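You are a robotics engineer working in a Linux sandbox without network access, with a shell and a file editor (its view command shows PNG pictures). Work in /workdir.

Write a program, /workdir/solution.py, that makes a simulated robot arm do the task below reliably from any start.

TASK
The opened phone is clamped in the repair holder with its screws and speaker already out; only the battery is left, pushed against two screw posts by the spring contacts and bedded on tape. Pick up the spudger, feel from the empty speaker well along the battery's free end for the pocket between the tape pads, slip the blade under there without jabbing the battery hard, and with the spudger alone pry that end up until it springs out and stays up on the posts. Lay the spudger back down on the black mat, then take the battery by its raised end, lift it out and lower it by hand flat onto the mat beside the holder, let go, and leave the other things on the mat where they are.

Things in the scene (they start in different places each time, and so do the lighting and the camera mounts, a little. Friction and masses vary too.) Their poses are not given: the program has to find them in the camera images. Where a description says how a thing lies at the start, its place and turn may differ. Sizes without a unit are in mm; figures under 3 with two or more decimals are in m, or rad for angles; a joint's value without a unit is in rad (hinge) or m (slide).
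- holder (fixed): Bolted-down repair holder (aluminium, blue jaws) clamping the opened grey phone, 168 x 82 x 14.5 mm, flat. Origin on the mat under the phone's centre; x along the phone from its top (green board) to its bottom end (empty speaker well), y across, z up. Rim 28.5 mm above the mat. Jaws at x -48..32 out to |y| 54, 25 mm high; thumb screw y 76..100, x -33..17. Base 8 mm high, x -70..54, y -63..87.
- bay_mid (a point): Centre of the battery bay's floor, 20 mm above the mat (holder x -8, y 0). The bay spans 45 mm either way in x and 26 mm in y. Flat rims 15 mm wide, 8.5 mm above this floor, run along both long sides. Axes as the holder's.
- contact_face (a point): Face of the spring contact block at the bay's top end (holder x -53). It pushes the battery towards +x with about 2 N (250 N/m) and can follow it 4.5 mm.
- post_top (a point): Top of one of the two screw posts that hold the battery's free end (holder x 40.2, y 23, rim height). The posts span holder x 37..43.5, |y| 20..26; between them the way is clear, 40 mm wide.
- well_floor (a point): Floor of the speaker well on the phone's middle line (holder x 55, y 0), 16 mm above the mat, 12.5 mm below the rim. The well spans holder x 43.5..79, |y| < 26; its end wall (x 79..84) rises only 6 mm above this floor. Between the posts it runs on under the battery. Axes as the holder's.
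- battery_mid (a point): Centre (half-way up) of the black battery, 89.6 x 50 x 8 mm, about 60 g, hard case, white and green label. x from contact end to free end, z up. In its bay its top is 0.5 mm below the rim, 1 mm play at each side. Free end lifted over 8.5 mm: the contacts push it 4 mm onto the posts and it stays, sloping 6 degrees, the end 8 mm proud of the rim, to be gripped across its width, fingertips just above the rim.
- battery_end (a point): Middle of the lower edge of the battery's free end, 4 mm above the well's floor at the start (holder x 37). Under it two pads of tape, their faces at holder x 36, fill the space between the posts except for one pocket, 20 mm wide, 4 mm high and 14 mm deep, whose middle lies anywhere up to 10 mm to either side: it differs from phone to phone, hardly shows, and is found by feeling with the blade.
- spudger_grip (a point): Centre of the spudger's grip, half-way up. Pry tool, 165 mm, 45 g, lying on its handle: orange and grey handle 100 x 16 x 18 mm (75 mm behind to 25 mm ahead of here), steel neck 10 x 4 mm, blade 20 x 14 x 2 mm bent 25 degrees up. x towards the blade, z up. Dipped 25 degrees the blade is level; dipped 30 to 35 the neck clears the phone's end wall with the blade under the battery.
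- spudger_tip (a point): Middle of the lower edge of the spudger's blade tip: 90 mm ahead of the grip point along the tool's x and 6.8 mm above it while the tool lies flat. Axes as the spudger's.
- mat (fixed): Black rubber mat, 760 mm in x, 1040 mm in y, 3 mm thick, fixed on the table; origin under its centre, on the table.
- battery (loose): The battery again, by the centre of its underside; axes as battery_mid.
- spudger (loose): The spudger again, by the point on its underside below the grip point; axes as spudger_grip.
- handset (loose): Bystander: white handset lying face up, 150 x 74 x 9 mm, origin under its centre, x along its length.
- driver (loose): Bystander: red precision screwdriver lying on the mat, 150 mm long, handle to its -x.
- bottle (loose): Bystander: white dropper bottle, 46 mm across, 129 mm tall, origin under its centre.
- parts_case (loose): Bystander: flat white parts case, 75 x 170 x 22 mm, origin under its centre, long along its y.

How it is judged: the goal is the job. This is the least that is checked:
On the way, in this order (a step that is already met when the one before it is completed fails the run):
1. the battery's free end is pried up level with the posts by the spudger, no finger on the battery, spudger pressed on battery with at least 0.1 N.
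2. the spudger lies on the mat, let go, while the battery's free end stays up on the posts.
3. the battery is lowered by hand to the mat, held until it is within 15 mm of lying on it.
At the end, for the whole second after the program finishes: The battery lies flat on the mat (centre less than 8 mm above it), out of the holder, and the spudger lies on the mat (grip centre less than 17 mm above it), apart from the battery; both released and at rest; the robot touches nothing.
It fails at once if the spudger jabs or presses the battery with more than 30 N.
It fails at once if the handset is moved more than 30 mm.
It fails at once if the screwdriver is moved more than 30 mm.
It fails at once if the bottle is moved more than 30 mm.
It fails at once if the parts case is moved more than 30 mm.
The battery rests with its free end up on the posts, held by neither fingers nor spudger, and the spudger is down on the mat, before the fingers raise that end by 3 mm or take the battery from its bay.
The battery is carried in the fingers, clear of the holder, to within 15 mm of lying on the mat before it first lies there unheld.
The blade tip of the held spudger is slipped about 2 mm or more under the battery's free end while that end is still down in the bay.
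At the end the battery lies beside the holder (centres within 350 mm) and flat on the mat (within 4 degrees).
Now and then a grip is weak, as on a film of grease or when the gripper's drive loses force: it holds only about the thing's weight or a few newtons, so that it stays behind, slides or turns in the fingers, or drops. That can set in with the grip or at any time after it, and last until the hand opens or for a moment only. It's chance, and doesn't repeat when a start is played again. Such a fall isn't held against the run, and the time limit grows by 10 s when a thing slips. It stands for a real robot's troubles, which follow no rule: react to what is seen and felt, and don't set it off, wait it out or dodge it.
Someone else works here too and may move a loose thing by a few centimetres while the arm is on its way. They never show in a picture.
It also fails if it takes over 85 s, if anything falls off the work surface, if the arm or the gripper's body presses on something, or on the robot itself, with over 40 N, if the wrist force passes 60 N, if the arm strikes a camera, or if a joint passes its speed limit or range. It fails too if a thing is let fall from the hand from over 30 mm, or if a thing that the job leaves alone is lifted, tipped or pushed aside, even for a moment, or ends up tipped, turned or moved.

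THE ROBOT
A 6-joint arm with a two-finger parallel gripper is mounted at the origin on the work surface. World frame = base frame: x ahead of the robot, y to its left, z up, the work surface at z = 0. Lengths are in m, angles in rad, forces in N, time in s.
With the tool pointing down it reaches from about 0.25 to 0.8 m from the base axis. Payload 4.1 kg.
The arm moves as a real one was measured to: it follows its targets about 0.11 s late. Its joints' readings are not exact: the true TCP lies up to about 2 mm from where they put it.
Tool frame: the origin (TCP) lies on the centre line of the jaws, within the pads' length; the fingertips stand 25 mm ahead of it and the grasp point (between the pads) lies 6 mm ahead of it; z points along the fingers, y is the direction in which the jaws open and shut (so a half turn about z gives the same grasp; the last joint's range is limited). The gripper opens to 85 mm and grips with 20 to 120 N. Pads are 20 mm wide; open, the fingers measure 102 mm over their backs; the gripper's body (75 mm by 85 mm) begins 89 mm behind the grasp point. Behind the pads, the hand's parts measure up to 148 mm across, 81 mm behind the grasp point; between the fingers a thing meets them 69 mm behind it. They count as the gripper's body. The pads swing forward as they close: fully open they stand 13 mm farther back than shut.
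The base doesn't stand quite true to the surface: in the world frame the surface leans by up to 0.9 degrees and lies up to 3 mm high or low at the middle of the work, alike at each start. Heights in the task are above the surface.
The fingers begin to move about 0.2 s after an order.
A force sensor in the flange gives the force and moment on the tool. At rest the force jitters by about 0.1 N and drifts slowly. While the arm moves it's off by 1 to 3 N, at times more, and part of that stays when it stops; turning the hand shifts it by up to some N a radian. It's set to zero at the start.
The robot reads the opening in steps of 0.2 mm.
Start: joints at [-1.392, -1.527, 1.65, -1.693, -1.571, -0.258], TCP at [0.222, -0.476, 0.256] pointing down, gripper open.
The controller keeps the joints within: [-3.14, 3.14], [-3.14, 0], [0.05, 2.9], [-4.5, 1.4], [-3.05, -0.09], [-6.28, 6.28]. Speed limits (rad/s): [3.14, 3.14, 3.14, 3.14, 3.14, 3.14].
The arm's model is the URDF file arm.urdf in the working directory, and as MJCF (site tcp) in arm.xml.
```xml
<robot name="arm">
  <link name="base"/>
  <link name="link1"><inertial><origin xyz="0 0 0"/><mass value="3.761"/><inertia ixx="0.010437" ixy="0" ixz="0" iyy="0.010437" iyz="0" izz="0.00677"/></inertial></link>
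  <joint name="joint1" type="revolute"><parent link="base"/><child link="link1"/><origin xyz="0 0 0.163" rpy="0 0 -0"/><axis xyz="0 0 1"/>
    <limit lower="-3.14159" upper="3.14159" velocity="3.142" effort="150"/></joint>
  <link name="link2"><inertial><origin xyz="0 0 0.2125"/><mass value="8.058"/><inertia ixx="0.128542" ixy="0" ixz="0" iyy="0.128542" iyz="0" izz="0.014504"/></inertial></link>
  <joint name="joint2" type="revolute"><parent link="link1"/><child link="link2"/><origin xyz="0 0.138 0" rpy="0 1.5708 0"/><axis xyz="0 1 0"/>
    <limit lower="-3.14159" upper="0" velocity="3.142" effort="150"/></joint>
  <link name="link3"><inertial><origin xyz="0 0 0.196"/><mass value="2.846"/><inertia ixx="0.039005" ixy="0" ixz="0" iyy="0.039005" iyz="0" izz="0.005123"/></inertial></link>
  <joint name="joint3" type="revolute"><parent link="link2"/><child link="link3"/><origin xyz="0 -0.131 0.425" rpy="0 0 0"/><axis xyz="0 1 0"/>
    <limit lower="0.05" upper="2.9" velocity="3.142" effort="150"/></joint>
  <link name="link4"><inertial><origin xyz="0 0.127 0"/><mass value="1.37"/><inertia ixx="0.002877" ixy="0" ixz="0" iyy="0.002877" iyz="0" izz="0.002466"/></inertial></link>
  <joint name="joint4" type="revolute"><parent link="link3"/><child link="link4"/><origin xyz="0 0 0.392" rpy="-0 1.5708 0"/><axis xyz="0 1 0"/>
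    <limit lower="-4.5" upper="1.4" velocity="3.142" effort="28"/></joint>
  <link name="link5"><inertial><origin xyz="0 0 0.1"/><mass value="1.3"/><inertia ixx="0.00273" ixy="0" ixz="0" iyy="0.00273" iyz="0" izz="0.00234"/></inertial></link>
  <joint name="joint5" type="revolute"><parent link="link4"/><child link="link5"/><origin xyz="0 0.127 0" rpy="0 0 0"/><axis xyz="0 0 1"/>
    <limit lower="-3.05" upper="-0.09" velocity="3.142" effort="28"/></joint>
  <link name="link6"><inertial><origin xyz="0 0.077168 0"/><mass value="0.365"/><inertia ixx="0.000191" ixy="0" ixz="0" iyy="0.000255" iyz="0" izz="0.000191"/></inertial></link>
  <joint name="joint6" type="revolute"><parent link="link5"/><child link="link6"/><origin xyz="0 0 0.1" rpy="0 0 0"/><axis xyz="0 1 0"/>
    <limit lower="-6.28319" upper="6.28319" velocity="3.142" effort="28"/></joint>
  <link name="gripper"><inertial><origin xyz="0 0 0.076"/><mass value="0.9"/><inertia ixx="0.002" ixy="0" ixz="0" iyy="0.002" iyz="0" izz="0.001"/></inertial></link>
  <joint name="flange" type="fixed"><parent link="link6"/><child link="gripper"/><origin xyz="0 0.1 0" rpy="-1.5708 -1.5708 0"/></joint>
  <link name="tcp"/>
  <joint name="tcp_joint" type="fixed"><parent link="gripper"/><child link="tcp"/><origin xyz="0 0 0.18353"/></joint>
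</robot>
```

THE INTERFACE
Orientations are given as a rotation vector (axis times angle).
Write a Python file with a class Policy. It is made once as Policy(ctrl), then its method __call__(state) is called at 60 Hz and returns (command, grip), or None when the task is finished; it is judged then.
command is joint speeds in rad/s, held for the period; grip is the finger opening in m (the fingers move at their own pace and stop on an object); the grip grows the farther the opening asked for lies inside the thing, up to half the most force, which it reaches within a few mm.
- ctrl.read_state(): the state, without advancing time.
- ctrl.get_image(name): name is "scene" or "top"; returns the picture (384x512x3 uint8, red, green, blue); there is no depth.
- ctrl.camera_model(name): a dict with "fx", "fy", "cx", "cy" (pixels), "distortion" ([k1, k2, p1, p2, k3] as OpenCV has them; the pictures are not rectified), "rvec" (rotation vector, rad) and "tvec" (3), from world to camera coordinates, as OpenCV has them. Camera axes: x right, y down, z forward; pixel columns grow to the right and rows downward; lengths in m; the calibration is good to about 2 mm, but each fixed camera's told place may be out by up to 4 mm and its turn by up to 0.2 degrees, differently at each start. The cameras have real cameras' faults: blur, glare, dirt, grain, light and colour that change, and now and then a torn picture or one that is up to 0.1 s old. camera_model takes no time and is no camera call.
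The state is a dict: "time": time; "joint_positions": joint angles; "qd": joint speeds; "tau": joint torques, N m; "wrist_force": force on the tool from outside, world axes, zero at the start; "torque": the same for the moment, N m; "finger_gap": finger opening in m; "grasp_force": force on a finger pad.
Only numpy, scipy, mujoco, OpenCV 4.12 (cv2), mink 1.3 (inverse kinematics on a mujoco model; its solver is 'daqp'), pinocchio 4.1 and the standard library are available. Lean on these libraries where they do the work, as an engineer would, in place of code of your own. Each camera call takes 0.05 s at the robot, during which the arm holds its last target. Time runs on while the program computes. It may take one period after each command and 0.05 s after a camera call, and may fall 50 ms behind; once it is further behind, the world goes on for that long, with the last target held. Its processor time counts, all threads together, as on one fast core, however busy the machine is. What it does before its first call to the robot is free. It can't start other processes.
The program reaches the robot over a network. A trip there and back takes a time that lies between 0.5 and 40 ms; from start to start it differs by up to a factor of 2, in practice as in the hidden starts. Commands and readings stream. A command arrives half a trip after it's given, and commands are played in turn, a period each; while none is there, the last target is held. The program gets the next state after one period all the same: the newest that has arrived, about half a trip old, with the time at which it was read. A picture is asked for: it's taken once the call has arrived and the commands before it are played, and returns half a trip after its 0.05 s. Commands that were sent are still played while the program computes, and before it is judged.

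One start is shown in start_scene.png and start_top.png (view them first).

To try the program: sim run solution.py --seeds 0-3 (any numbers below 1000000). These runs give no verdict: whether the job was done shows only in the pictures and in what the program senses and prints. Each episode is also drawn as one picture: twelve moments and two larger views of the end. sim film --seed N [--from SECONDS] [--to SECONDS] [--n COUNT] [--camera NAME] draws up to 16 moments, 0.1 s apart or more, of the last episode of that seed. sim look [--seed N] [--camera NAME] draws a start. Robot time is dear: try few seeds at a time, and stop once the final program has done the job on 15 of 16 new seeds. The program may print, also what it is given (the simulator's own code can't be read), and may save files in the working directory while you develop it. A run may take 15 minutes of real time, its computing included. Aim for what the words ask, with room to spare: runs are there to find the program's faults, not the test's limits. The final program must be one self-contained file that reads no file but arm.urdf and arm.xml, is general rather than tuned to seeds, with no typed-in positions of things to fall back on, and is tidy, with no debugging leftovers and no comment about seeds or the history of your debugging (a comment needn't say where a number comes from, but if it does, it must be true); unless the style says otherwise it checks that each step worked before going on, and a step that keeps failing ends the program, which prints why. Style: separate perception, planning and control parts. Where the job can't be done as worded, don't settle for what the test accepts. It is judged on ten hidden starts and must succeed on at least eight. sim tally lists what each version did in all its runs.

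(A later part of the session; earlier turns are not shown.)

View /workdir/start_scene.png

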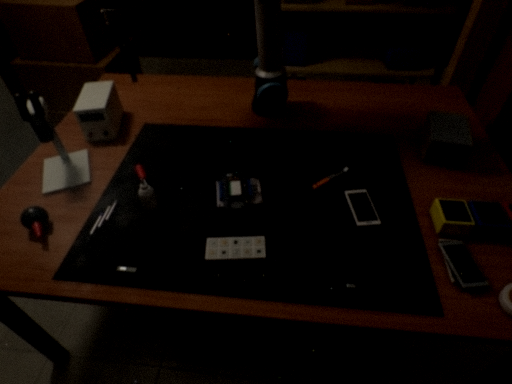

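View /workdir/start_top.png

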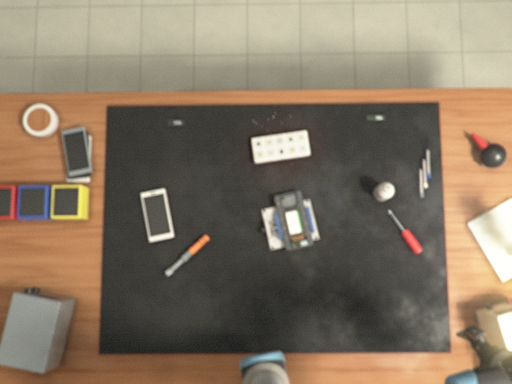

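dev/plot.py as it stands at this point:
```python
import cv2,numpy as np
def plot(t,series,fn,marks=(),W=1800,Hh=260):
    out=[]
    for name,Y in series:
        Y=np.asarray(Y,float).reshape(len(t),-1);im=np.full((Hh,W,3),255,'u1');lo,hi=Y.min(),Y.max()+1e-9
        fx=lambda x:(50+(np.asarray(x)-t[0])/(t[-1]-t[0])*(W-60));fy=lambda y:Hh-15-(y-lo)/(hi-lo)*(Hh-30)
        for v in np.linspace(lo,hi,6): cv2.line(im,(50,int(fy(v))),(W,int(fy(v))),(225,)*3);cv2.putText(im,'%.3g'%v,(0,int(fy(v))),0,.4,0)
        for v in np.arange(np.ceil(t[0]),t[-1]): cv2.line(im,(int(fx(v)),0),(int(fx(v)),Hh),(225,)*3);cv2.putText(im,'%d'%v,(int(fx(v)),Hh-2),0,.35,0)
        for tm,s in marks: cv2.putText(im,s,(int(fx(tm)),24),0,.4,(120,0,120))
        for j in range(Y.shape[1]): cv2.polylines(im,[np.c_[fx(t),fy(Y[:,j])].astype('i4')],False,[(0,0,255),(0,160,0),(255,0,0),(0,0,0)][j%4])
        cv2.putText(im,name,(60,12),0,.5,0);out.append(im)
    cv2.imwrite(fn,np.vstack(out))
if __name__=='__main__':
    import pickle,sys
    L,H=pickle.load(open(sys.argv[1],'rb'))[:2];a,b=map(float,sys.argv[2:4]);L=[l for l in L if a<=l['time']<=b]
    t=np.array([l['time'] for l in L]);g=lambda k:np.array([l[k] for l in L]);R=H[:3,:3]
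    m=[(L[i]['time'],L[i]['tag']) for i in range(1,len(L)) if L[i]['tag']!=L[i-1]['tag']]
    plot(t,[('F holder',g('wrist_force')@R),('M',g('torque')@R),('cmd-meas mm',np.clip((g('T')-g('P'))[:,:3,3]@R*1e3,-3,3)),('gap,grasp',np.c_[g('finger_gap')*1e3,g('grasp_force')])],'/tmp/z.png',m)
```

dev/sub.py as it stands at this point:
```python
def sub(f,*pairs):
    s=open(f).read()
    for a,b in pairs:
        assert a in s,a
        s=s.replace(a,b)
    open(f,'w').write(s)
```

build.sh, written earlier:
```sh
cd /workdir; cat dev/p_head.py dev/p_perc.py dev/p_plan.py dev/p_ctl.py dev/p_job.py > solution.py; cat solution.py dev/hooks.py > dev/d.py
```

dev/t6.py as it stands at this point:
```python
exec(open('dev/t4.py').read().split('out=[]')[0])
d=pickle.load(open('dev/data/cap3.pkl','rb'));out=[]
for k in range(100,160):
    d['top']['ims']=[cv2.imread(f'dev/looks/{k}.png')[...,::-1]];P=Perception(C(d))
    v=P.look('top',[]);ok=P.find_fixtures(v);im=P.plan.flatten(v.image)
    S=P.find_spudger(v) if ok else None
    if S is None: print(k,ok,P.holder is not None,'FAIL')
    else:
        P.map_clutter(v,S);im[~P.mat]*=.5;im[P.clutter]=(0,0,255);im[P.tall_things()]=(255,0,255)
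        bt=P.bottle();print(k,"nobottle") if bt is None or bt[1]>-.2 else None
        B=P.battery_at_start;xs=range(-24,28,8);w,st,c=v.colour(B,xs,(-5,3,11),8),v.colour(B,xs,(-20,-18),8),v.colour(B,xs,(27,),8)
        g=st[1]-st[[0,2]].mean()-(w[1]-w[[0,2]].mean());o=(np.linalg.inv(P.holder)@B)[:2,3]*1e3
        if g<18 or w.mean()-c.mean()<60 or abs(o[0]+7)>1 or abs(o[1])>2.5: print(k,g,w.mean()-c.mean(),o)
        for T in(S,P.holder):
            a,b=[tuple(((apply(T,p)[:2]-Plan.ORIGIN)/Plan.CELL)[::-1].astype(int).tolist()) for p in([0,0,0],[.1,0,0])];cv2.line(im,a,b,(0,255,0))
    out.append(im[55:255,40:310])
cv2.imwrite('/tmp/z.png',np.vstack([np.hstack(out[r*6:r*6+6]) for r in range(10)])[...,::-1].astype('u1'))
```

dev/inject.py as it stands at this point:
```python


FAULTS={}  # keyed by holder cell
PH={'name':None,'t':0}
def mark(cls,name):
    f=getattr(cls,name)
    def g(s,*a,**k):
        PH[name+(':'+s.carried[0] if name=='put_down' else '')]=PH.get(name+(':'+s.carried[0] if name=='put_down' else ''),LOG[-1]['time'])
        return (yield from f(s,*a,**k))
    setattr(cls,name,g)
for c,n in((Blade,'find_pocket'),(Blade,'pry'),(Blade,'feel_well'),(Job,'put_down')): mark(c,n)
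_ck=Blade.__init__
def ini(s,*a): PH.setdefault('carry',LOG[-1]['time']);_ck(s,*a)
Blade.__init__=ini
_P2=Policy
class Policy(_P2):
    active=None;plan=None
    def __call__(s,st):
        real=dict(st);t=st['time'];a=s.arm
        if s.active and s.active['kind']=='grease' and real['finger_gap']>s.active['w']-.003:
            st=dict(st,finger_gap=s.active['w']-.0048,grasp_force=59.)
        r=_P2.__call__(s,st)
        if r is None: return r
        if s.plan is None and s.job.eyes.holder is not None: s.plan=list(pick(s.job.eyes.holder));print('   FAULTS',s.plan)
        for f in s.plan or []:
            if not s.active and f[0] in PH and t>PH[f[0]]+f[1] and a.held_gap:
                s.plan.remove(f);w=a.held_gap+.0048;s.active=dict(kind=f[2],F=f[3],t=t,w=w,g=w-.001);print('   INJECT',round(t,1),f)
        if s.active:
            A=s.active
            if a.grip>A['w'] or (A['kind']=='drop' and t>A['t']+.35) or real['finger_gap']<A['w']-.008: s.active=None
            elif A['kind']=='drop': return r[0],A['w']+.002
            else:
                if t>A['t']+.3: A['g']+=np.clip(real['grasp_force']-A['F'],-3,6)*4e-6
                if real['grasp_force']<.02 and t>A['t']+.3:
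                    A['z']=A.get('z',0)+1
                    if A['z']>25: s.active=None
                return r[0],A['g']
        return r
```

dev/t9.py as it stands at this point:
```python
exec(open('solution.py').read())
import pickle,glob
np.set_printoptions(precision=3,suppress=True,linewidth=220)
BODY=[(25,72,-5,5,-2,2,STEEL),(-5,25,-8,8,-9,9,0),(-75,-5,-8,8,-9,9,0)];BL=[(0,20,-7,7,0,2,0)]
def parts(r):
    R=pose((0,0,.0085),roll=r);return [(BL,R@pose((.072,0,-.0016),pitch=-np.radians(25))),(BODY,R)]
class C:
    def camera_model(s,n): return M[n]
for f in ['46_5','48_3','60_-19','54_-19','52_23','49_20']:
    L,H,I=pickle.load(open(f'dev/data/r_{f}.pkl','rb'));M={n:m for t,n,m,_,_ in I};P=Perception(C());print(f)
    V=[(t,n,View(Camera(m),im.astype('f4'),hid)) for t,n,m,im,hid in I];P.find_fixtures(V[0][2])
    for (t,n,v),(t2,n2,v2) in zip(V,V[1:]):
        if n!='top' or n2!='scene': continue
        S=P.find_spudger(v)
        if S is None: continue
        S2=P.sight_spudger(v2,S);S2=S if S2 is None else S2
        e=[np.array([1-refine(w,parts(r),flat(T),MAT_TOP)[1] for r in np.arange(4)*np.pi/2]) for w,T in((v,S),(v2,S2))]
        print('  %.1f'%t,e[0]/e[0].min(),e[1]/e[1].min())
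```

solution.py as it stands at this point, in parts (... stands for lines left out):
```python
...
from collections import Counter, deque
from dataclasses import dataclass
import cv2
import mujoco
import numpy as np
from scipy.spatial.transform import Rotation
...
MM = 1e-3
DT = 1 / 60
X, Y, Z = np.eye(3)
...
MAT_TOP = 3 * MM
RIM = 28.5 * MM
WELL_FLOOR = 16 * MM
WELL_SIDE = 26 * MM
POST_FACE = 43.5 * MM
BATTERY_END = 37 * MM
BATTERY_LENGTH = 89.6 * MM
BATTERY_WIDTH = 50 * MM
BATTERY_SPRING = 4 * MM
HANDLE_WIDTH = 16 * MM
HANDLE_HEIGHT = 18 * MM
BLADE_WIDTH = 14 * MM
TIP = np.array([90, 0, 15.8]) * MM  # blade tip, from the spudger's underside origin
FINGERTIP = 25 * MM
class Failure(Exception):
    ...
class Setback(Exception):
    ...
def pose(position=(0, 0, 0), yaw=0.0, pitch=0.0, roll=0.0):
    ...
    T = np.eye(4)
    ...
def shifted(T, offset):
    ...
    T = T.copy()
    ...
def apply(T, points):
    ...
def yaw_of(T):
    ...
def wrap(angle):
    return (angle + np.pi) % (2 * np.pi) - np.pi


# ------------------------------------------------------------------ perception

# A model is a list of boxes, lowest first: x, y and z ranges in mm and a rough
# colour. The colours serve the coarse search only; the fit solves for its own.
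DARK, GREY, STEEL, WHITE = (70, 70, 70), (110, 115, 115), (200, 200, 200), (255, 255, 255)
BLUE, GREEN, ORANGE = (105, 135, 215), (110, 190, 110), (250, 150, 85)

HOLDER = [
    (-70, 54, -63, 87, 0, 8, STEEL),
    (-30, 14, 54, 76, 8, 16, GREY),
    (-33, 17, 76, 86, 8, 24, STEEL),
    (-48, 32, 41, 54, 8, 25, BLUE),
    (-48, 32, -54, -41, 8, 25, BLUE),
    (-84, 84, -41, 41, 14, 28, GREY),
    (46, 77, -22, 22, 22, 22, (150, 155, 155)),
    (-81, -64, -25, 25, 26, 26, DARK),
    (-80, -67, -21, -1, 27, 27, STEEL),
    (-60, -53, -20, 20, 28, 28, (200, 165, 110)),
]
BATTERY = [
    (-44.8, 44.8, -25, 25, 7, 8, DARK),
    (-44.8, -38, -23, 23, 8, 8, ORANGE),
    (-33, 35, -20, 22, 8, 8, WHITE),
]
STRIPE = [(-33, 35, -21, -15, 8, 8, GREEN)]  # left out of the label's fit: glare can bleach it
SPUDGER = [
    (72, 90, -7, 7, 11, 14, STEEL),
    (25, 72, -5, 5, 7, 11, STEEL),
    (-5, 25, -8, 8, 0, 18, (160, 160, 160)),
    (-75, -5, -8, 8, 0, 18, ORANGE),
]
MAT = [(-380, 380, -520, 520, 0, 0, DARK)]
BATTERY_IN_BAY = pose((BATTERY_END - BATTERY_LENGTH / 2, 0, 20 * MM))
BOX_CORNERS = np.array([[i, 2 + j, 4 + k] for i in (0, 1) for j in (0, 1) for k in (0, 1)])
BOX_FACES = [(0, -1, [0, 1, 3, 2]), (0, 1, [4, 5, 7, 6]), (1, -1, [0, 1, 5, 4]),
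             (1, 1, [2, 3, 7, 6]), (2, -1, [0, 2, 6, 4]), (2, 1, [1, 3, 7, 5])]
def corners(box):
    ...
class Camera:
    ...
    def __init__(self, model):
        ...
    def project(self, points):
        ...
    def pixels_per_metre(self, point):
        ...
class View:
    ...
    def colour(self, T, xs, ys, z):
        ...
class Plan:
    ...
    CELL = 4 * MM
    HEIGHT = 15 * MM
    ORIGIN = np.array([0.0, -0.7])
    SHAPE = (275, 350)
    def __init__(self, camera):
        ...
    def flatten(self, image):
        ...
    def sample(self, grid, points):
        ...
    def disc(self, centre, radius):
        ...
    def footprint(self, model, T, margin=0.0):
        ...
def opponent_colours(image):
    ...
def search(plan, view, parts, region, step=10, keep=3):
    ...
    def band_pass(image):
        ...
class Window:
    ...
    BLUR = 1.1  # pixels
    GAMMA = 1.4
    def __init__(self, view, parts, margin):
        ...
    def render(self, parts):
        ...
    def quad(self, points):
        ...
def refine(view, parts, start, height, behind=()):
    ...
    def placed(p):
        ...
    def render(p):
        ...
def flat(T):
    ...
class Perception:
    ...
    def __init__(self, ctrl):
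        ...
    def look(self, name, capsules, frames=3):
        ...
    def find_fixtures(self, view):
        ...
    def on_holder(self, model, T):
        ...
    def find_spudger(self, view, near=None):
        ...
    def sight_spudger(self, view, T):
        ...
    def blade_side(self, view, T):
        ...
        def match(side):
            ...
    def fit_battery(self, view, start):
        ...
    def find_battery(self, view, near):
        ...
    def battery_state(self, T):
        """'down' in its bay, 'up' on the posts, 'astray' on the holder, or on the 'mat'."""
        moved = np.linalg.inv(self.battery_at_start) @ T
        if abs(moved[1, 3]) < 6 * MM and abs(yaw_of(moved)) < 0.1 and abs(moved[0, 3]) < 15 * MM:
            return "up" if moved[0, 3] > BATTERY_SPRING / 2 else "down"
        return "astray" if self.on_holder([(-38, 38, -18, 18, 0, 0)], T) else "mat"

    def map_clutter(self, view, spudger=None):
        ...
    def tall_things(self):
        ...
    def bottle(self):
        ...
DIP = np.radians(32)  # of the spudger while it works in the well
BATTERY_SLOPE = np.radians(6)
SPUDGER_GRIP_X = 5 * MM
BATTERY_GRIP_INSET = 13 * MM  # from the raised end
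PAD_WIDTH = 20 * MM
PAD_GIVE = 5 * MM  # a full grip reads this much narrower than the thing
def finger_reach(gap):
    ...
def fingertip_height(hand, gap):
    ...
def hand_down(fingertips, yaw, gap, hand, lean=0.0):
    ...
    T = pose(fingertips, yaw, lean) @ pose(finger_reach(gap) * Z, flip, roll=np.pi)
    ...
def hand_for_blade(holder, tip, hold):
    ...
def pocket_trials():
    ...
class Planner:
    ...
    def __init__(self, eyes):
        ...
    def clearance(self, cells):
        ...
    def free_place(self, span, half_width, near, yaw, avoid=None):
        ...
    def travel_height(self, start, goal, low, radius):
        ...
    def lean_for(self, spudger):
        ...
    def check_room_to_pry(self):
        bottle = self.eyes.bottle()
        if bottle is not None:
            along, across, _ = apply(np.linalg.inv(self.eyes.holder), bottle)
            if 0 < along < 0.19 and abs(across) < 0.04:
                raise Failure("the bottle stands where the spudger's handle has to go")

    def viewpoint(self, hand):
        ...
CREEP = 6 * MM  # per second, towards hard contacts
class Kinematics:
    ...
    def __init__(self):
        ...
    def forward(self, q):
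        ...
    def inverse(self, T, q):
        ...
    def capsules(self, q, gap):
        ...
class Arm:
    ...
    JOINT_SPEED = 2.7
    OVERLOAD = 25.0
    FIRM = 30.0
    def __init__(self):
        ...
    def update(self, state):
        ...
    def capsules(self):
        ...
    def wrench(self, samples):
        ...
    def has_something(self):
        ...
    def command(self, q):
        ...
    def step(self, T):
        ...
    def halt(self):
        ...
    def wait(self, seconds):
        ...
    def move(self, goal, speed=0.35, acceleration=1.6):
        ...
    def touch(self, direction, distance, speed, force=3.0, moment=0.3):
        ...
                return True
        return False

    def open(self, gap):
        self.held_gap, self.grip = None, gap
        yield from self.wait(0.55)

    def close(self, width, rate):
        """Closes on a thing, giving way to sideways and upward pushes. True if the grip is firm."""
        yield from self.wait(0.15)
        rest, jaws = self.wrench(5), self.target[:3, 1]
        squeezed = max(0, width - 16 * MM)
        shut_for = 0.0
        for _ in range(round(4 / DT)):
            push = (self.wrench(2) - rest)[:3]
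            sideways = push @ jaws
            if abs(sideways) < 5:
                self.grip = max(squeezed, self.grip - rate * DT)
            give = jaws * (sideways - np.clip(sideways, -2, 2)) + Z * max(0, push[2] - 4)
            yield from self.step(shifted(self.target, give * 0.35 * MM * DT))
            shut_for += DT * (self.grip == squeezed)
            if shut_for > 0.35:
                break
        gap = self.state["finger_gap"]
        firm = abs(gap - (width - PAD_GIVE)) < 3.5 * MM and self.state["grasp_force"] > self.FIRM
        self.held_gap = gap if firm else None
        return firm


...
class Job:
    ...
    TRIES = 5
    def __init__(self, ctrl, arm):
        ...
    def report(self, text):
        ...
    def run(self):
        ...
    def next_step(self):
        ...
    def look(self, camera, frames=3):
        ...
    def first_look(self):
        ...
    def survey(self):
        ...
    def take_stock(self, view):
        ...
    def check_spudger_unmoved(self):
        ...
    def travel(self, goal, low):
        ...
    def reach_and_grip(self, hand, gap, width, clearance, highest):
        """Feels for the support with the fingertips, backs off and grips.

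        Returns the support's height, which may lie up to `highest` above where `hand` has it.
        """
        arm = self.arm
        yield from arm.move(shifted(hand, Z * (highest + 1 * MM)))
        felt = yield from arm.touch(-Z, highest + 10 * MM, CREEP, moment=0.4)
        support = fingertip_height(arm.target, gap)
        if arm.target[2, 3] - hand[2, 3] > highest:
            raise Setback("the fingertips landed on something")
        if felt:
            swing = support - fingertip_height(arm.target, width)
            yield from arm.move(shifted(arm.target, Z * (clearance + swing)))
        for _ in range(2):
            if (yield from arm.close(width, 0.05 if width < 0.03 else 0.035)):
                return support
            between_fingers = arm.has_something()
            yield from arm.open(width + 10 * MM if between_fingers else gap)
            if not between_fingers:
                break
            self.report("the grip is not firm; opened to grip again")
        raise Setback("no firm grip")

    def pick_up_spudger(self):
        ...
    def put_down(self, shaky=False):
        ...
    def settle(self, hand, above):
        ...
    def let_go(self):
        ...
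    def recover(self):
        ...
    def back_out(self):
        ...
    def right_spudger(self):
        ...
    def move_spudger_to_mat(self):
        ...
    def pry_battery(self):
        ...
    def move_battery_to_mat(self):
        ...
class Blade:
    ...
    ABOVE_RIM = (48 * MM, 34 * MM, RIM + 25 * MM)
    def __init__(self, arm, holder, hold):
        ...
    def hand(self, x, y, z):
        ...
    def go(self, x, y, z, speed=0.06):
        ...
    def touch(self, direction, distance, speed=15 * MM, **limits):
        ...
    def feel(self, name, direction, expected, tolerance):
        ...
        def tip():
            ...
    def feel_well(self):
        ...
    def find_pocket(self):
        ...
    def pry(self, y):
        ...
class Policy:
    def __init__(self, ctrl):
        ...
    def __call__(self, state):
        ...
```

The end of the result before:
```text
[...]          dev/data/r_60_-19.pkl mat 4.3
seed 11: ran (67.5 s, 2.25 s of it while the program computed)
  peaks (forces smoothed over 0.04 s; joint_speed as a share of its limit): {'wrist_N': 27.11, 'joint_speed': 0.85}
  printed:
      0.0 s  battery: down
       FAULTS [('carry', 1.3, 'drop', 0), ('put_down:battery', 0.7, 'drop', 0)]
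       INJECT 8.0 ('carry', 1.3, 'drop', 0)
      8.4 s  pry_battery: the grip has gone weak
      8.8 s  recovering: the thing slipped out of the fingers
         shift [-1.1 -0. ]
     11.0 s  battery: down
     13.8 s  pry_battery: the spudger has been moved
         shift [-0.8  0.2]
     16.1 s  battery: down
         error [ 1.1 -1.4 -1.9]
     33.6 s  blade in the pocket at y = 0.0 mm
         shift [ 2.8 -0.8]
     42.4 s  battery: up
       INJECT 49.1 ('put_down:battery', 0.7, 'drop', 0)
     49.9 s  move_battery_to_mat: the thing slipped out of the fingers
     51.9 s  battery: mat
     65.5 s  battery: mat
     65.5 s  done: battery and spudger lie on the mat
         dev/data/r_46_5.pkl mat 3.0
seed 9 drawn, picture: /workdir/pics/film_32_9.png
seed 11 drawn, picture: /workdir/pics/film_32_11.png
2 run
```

```bash
cd /workdir; python dev/plot.py dev/data/r_46_5.pkl 44 66; cat dev/d.py dev/inject.py > dev/i.py; cat >> dev/i.py <<'E'
def pick(H): return []
_pb=Job.pry_battery
def pry_battery(s):
    if not hasattr(s,'tipped'):
        yield from s.pick_up_spudger();s.tipped=1
        side=1 if s.eyes.holder[1,3]>0 else -1;print('   tipping; expect side',-side)
        bs=s.eyes.blade_side;s.eyes.blade_side=lambda *a:side
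        yield from s.right_spudger()
        def b2(*a): r=bs(*a);print('   seen side',r);return r
        s.eyes.blade_side=b2;return
    yield from _pb(s)
Job.pry_battery=pry_battery
def stop(s): raise Failure('test over');yield
Blade.find_pocket=stop
E
sim run dev/i.py --seeds 12-14
```

View /tmp/z.png

```text
seed 12: ran (13.16 s, 1.25 s of it while the program computed)
  peaks (forces smoothed over 0.04 s; joint_speed as a share of its limit): {'wrist_N': 11.31, 'joint_speed': 0.58}
  printed:
      0.1 s  battery: down
       FAULTS []
       tipping; expect side 1
         shift [ 0.1 -0. ]
     11.1 s  battery: down
     11.1 s  giving up: the bottle stands where the spudger's handle has to go
         dev/data/r_56_-27.pkl mat 2.1
seed 13: ran (38.83 s, 1.72 s of it while the program computed)
  peaks (forces smoothed over 0.04 s; joint_speed as a share of its limit): {'wrist_N': 9.33, 'joint_speed': 0.75}; upsets: ['spudger was moved 32 mm at 2.4 s']
  printed:
      0.1 s  battery: down
       FAULTS []
      3.3 s  pry_battery: the spudger has been moved
         shift [-0.   0.2]
      4.6 s  battery: down
       tipping; expect side 1
         shift [0.  0.1]
     13.5 s  battery: down
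     19.1 s  the spudger lies on its side; rolling it over
       seen side 1
         shift [-0.1  0.1]
     22.4 s  battery: down
         error [-6.  -7.4 -0.7]
     37.3 s  giving up: test over
         dev/data/r_50_-22.pkl mat 2.8
seed 14: ran (39.25 s, 1.44 s of it while the program computed)
  peaks (forces smoothed over 0.04 s; joint_speed as a share of its limit): {'wrist_N': 6.69, 'joint_speed': 0.61}
  printed:
      0.1 s  battery: down
       FAULTS []
      8.3 s  the grip is not firm; opened to grip again
       tipping; expect side 1
         shift [0.2 0.1]
     13.0 s  battery: down
     19.5 s  the grip is not firm; opened to grip again
     20.6 s  the spudger lies on its side; rolling it over
       seen side 1
         shift [ 0.1 -0.3]
     24.1 s  battery: down
         error [-0.2 -4.1  0.8]
     37.8 s  giving up: test over
         dev/data/r_48_-7.pkl mat 3.4
seed 12 drawn, picture: /workdir/pics/film_35_12.png
seed 13 drawn, picture: /workdir/pics/film_35_13.png
seed 14 drawn, picture: /workdir/pics/film_35_14.png
3 run
```

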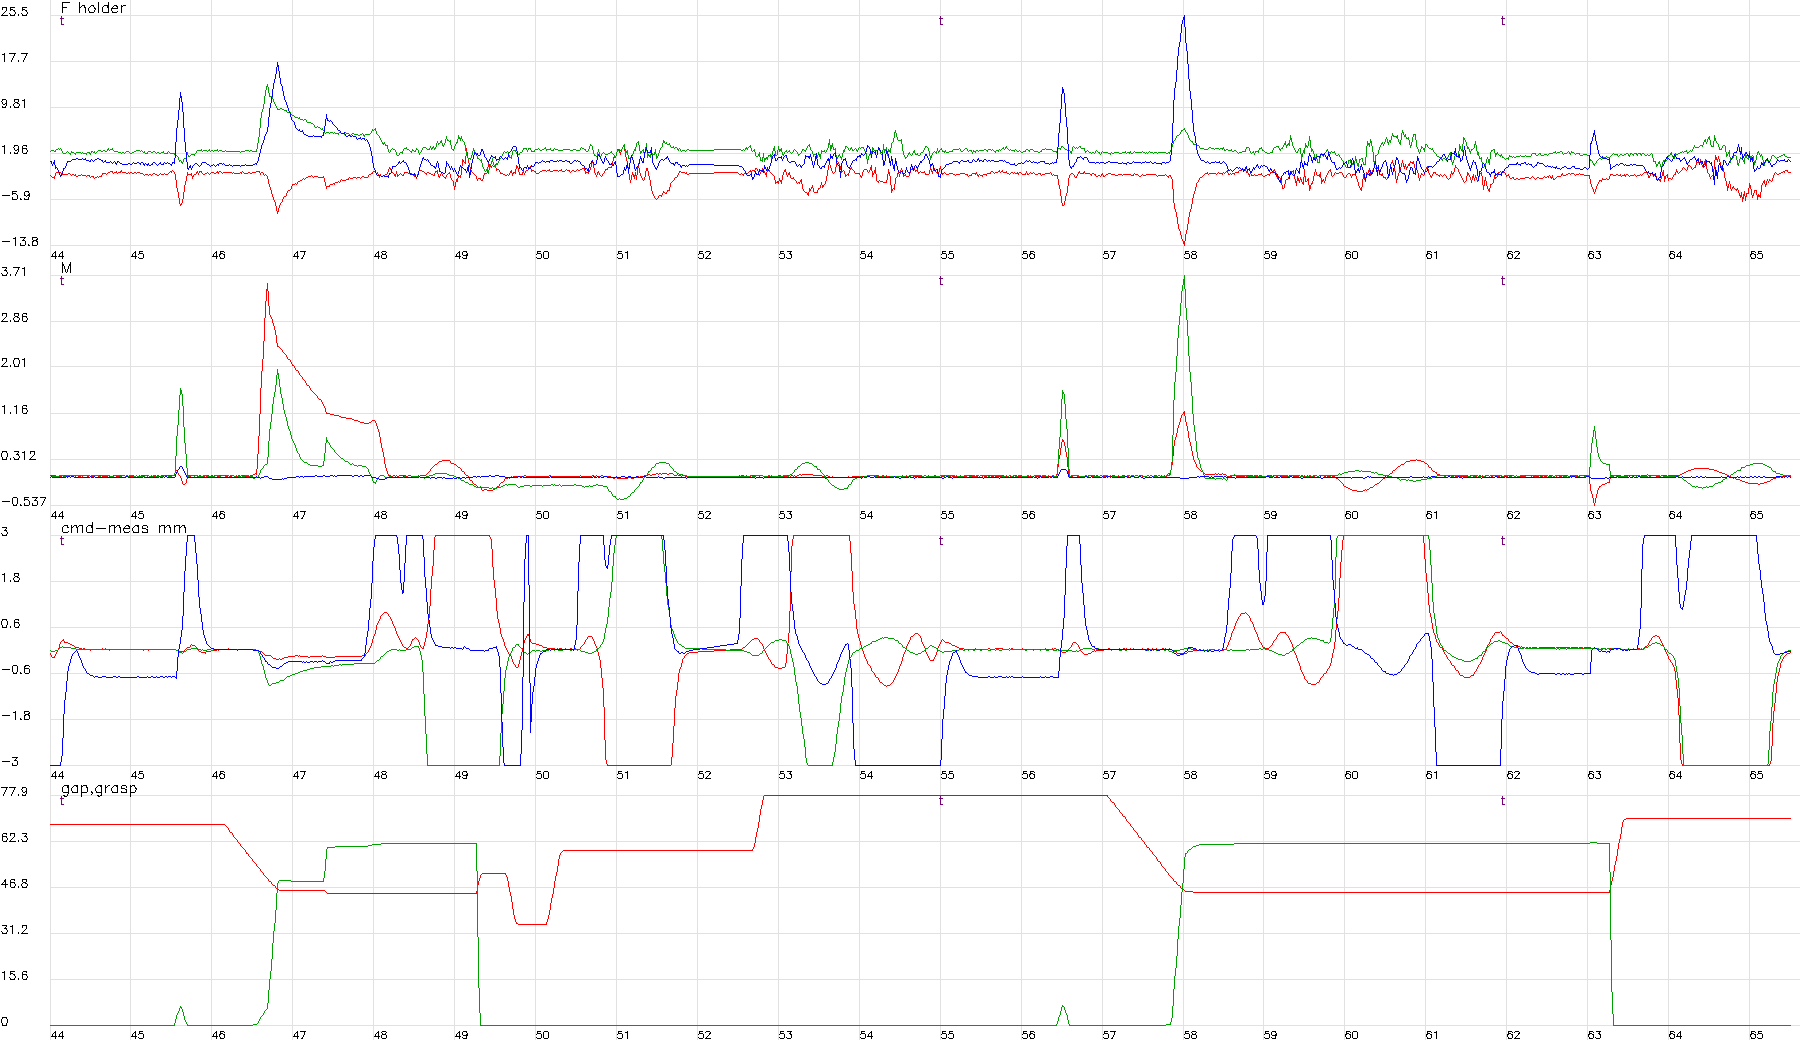

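```bash
cd /workdir; for s in 12 $(seq 160 299); do f=$(sim look --seed $s --camera top | awk '{print $2}'); mv $f dev/looks/$s.png; done
cat > dev/t10.py <<'E'
exec(open('dev/t4.py').read().split('out=[]')[0])
d=pickle.load(open('dev/data/cap3.pkl','rb'));out=[]
for k in [12,*range(100,300)]:
    d['top']['ims']=[cv2.imread(f'dev/looks/{k}.png')[...,::-1]];P=Perception(C(d))
    v=P.look('top',[]);ok=P.find_fixtures(v)
    S=P.find_spudger(v) if ok else None
    if S is None: print(k,ok,P.holder is not None,'FAIL');continue
    P.map_clutter(v,S);b=P.bottle()
    if b is None or b[1]>-.2: print(k,'nobottle',b);continue
    h=apply(np.linalg.inv(P.holder),b)[:2]*1e3;s=apply(np.linalg.inv(S),b)[:2]*1e3
    if h[0]<240 and abs(h[1])<110 or np.hypot(*h)<150: print(k,'holder',h.round())
    if np.hypot(*s)<115: print(k,'   spudger',s.round())
    if P.on_holder(SPUDGER,S): print(k,'onholder')
    if abs(yaw_of(P.holder))>.5 or S[1,3]<-.33: print(k,'odd',flat(P.holder),flat(S))
E
OPENBLAS_NUM_THREADS=1 python dev/t10.py
```

```text
12 holder [177. -21.]
103 holder [  98. -100.]
104    spudger [ -8. 109.]
117    spudger [-25.  83.]
128 holder [134. -75.]
144 holder [144. -11.]
151 holder [  35. -135.]
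161 holder [ 178. -110.]
174 nobottle None
175 holder [175. -91.]
179 nobottle None
189    spudger [ 27. 108.]
209 holder [228. -74.]
227 holder [209. -47.]
237 nobottle None
239 nobottle None
243 nobottle None
244 holder [210. -92.]
256    spudger [-73.  73.]
267 holder [235. -48.]
283 holder [141. -66.]
286 holder [187. -87.]
291 holder [148. -13.]
```

```bash
cd /workdir/dev; python - <<'E'
from sub import sub
sub('p_ctl.py',("def close(self, width, rate):","def close(self, width):"),
("""            if abs(sideways) < 5:
""","""            if abs(sideways) < 5:
                rate = 15 * MM if -6 * MM < self.grip - width < 2 * MM else 45 * MM
"""),("range(round(4 / DT))","range(round(5 / DT))"))
sub('p_job.py',("arm.close(width, 0.05 if width < 0.03 else 0.035)","arm.close(width)"))
sub('p_plan.py',("0 < along < 0.19 and abs(across) < 0.04","0 < along < 0.195 and abs(across) < 0.042"))
sub('p_perc.py',("""        moved = np.linalg.inv(self.battery_at_start) @ T
        if abs(moved[1, 3]) < 6 * MM and abs(yaw_of(moved)) < 0.1 and abs(moved[0, 3]) < 15 * MM:
            return "up" if moved[0, 3] > BATTERY_SPRING / 2 else "down"
""","""        bay = self.holder @ BATTERY_IN_BAY
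        moved = np.linalg.inv(bay) @ T
        # Both the drawing and the first picture say where it lies when down; each has its error.
        shift = moved[0, 3] - (np.linalg.inv(bay) @ self.battery_at_start)[0, 3] / 2
        if abs(moved[1, 3]) < 6 * MM and abs(yaw_of(moved)) < 0.1 and abs(shift) < 15 * MM:
            return "up" if shift > BATTERY_SPRING / 2 else "down"
""".replace("the drawing","the holder's pose")),("(-33, 35, -20, 22","(-32.3, 35.7, -20, 22"))
sub('inject.py',("g=w-.001","g=w-.0008"),("np.clip(real['grasp_force']-A['F'],-3,6)*4e-6","np.clip(real['grasp_force']-A['F'],-3,6)*2.5e-6"),("t>A['t']+.3: A['g']","t>A['t']+.45: A['g']"))
E
cd ..; sh dev/build.sh
python - <<'E'
exec(open('solution.py').read())
import pickle
class C:
    def camera_model(s,n): return M[n]
for f,tm in (('58_16',2.2),('54_-9',2.6),('49_20',2.2),('60_-19',2.8),('61_23',2.0),('50_-22',2.4)):
    L,H,I=pickle.load(open(f'dev/data/r_{f}.pkl','rb'));M={n:m for t,n,m,_,_ in I};P=Perception(C());v=View(Camera(I[0][2]),I[0][3].astype('f4'),I[0][4]);P.find_fixtures(v);S=P.find_spudger(v)
    l=min(L,key=lambda l:abs(l['time']-tm));d=l['P'][:3,3]-S[:3,3];print(f,d.round(3),np.linalg.norm(d).round(3))
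exec(open('dev/t4.py').read().split('out=[]')[0])
d=pickle.load(open('dev/data/cap3.pkl','rb'));out=[]
for k in (174,179,237,239,243):
    d['top']['ims']=[cv2.imread(f'dev/looks/{k}.png')[...,::-1]];P=Perception(C(d));v=P.look('top',[]);P.find_fixtures(v);P.map_clutter(v,P.find_spudger(v));im=P.plan.flatten(v.image);im[P.solid]=(0,0,255);im[P.tall_things()]=(255,0,255);out.append(im)
cv2.imwrite('/tmp/z.png',np.hstack(out)[...,::-1].astype('u1'))
E
cat dev/d.py dev/inject.py > dev/i.py; cat >> dev/i.py <<'E'
def pick(H):
    return [('feel_well',1.5,'grease',5),('put_down:battery',0,'grease',2.5)] if H[1,3]<-.15 else [('find_pocket',0,'grease',4),('put_down:battery',0,'grease',1.5)]
E
sim run dev/i.py --seeds 13,14
```

View /tmp/z.png

```text
58_16 [-0.092 -0.101  0.167] 0.216
54_-9 [-0.108 -0.2    0.172] 0.285
49_20 [-0.059 -0.117  0.167] 0.212
60_-19 [-0.043 -0.138  0.155] 0.212
61_23 [-0.132 -0.073  0.243] 0.286
50_-22 [-0.11  -0.197  0.179] 0.288
seed 13: ran (72.52 s, 2.0 s of it while the program computed)
  peaks (forces smoothed over 0.04 s; joint_speed as a share of its limit): {'wrist_N': 12.45, 'joint_speed': 0.72}; upsets: ['spudger was moved 32 mm at 2.3 s']
  printed:
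      0.0 s  battery: down
       FAULTS [('feel_well', 1.5, 'grease', 5), ('put_down:battery', 0, 'grease', 2.5)]
      3.2 s  pry_battery: the spudger has been moved
         shift [-0.1 -0. ]
      4.5 s  battery: down
       INJECT 14.7 ('feel_well', 1.5, 'grease', 5)
     20.0 s  pry_battery: the blade does not feel the well's floor where it should be
         shift [0. 0.]
     29.8 s  battery: down
         error [-4.2 -7.1 -0.4]
     49.2 s  blade in the pocket at y = -4.5 mm
         shift [ 4.  -0.7]
     59.0 s  battery: up
       INJECT 65.3 ('put_down:battery', 0, 'grease', 2.5)
     70.5 s  battery: mat
     70.5 s  done: battery and spudger lie on the mat
         dev/data/r_50_-22.pkl mat 3.7
seed 14: ran (65.47 s, 1.72 s of it while the program computed)
  peaks (forces smoothed over 0.04 s; joint_speed as a share of its limit): {'wrist_N': 12.45, 'joint_speed': 0.84}
  printed:
      0.0 s  battery: down
       FAULTS [('find_pocket', 0, 'grease', 4), ('put_down:battery', 0, 'grease', 1.5)]
         error [ 0.3 -3.9  1. ]
       INJECT 15.8 ('find_pocket', 0, 'grease', 4)
     17.2 s  blade in the pocket at y = 9.0 mm
         shift [-0.1  0.4]
     26.2 s  battery: down
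         error [-4.2 -5.1 -2.2]
     42.4 s  blade in the pocket at y = 9.0 mm
         shift [3.1 0.3]
     51.6 s  battery: up
       INJECT 58.1 ('put_down:battery', 0, 'grease', 1.5)
     63.5 s  battery: mat
     63.5 s  done: battery and spudger lie on the mat
         dev/data/r_48_-7.pkl mat 3.3
seed 13 drawn, picture: /workdir/pics/film_37_13.png
seed 14 drawn, picture: /workdir/pics/film_37_14.png
2 run
```

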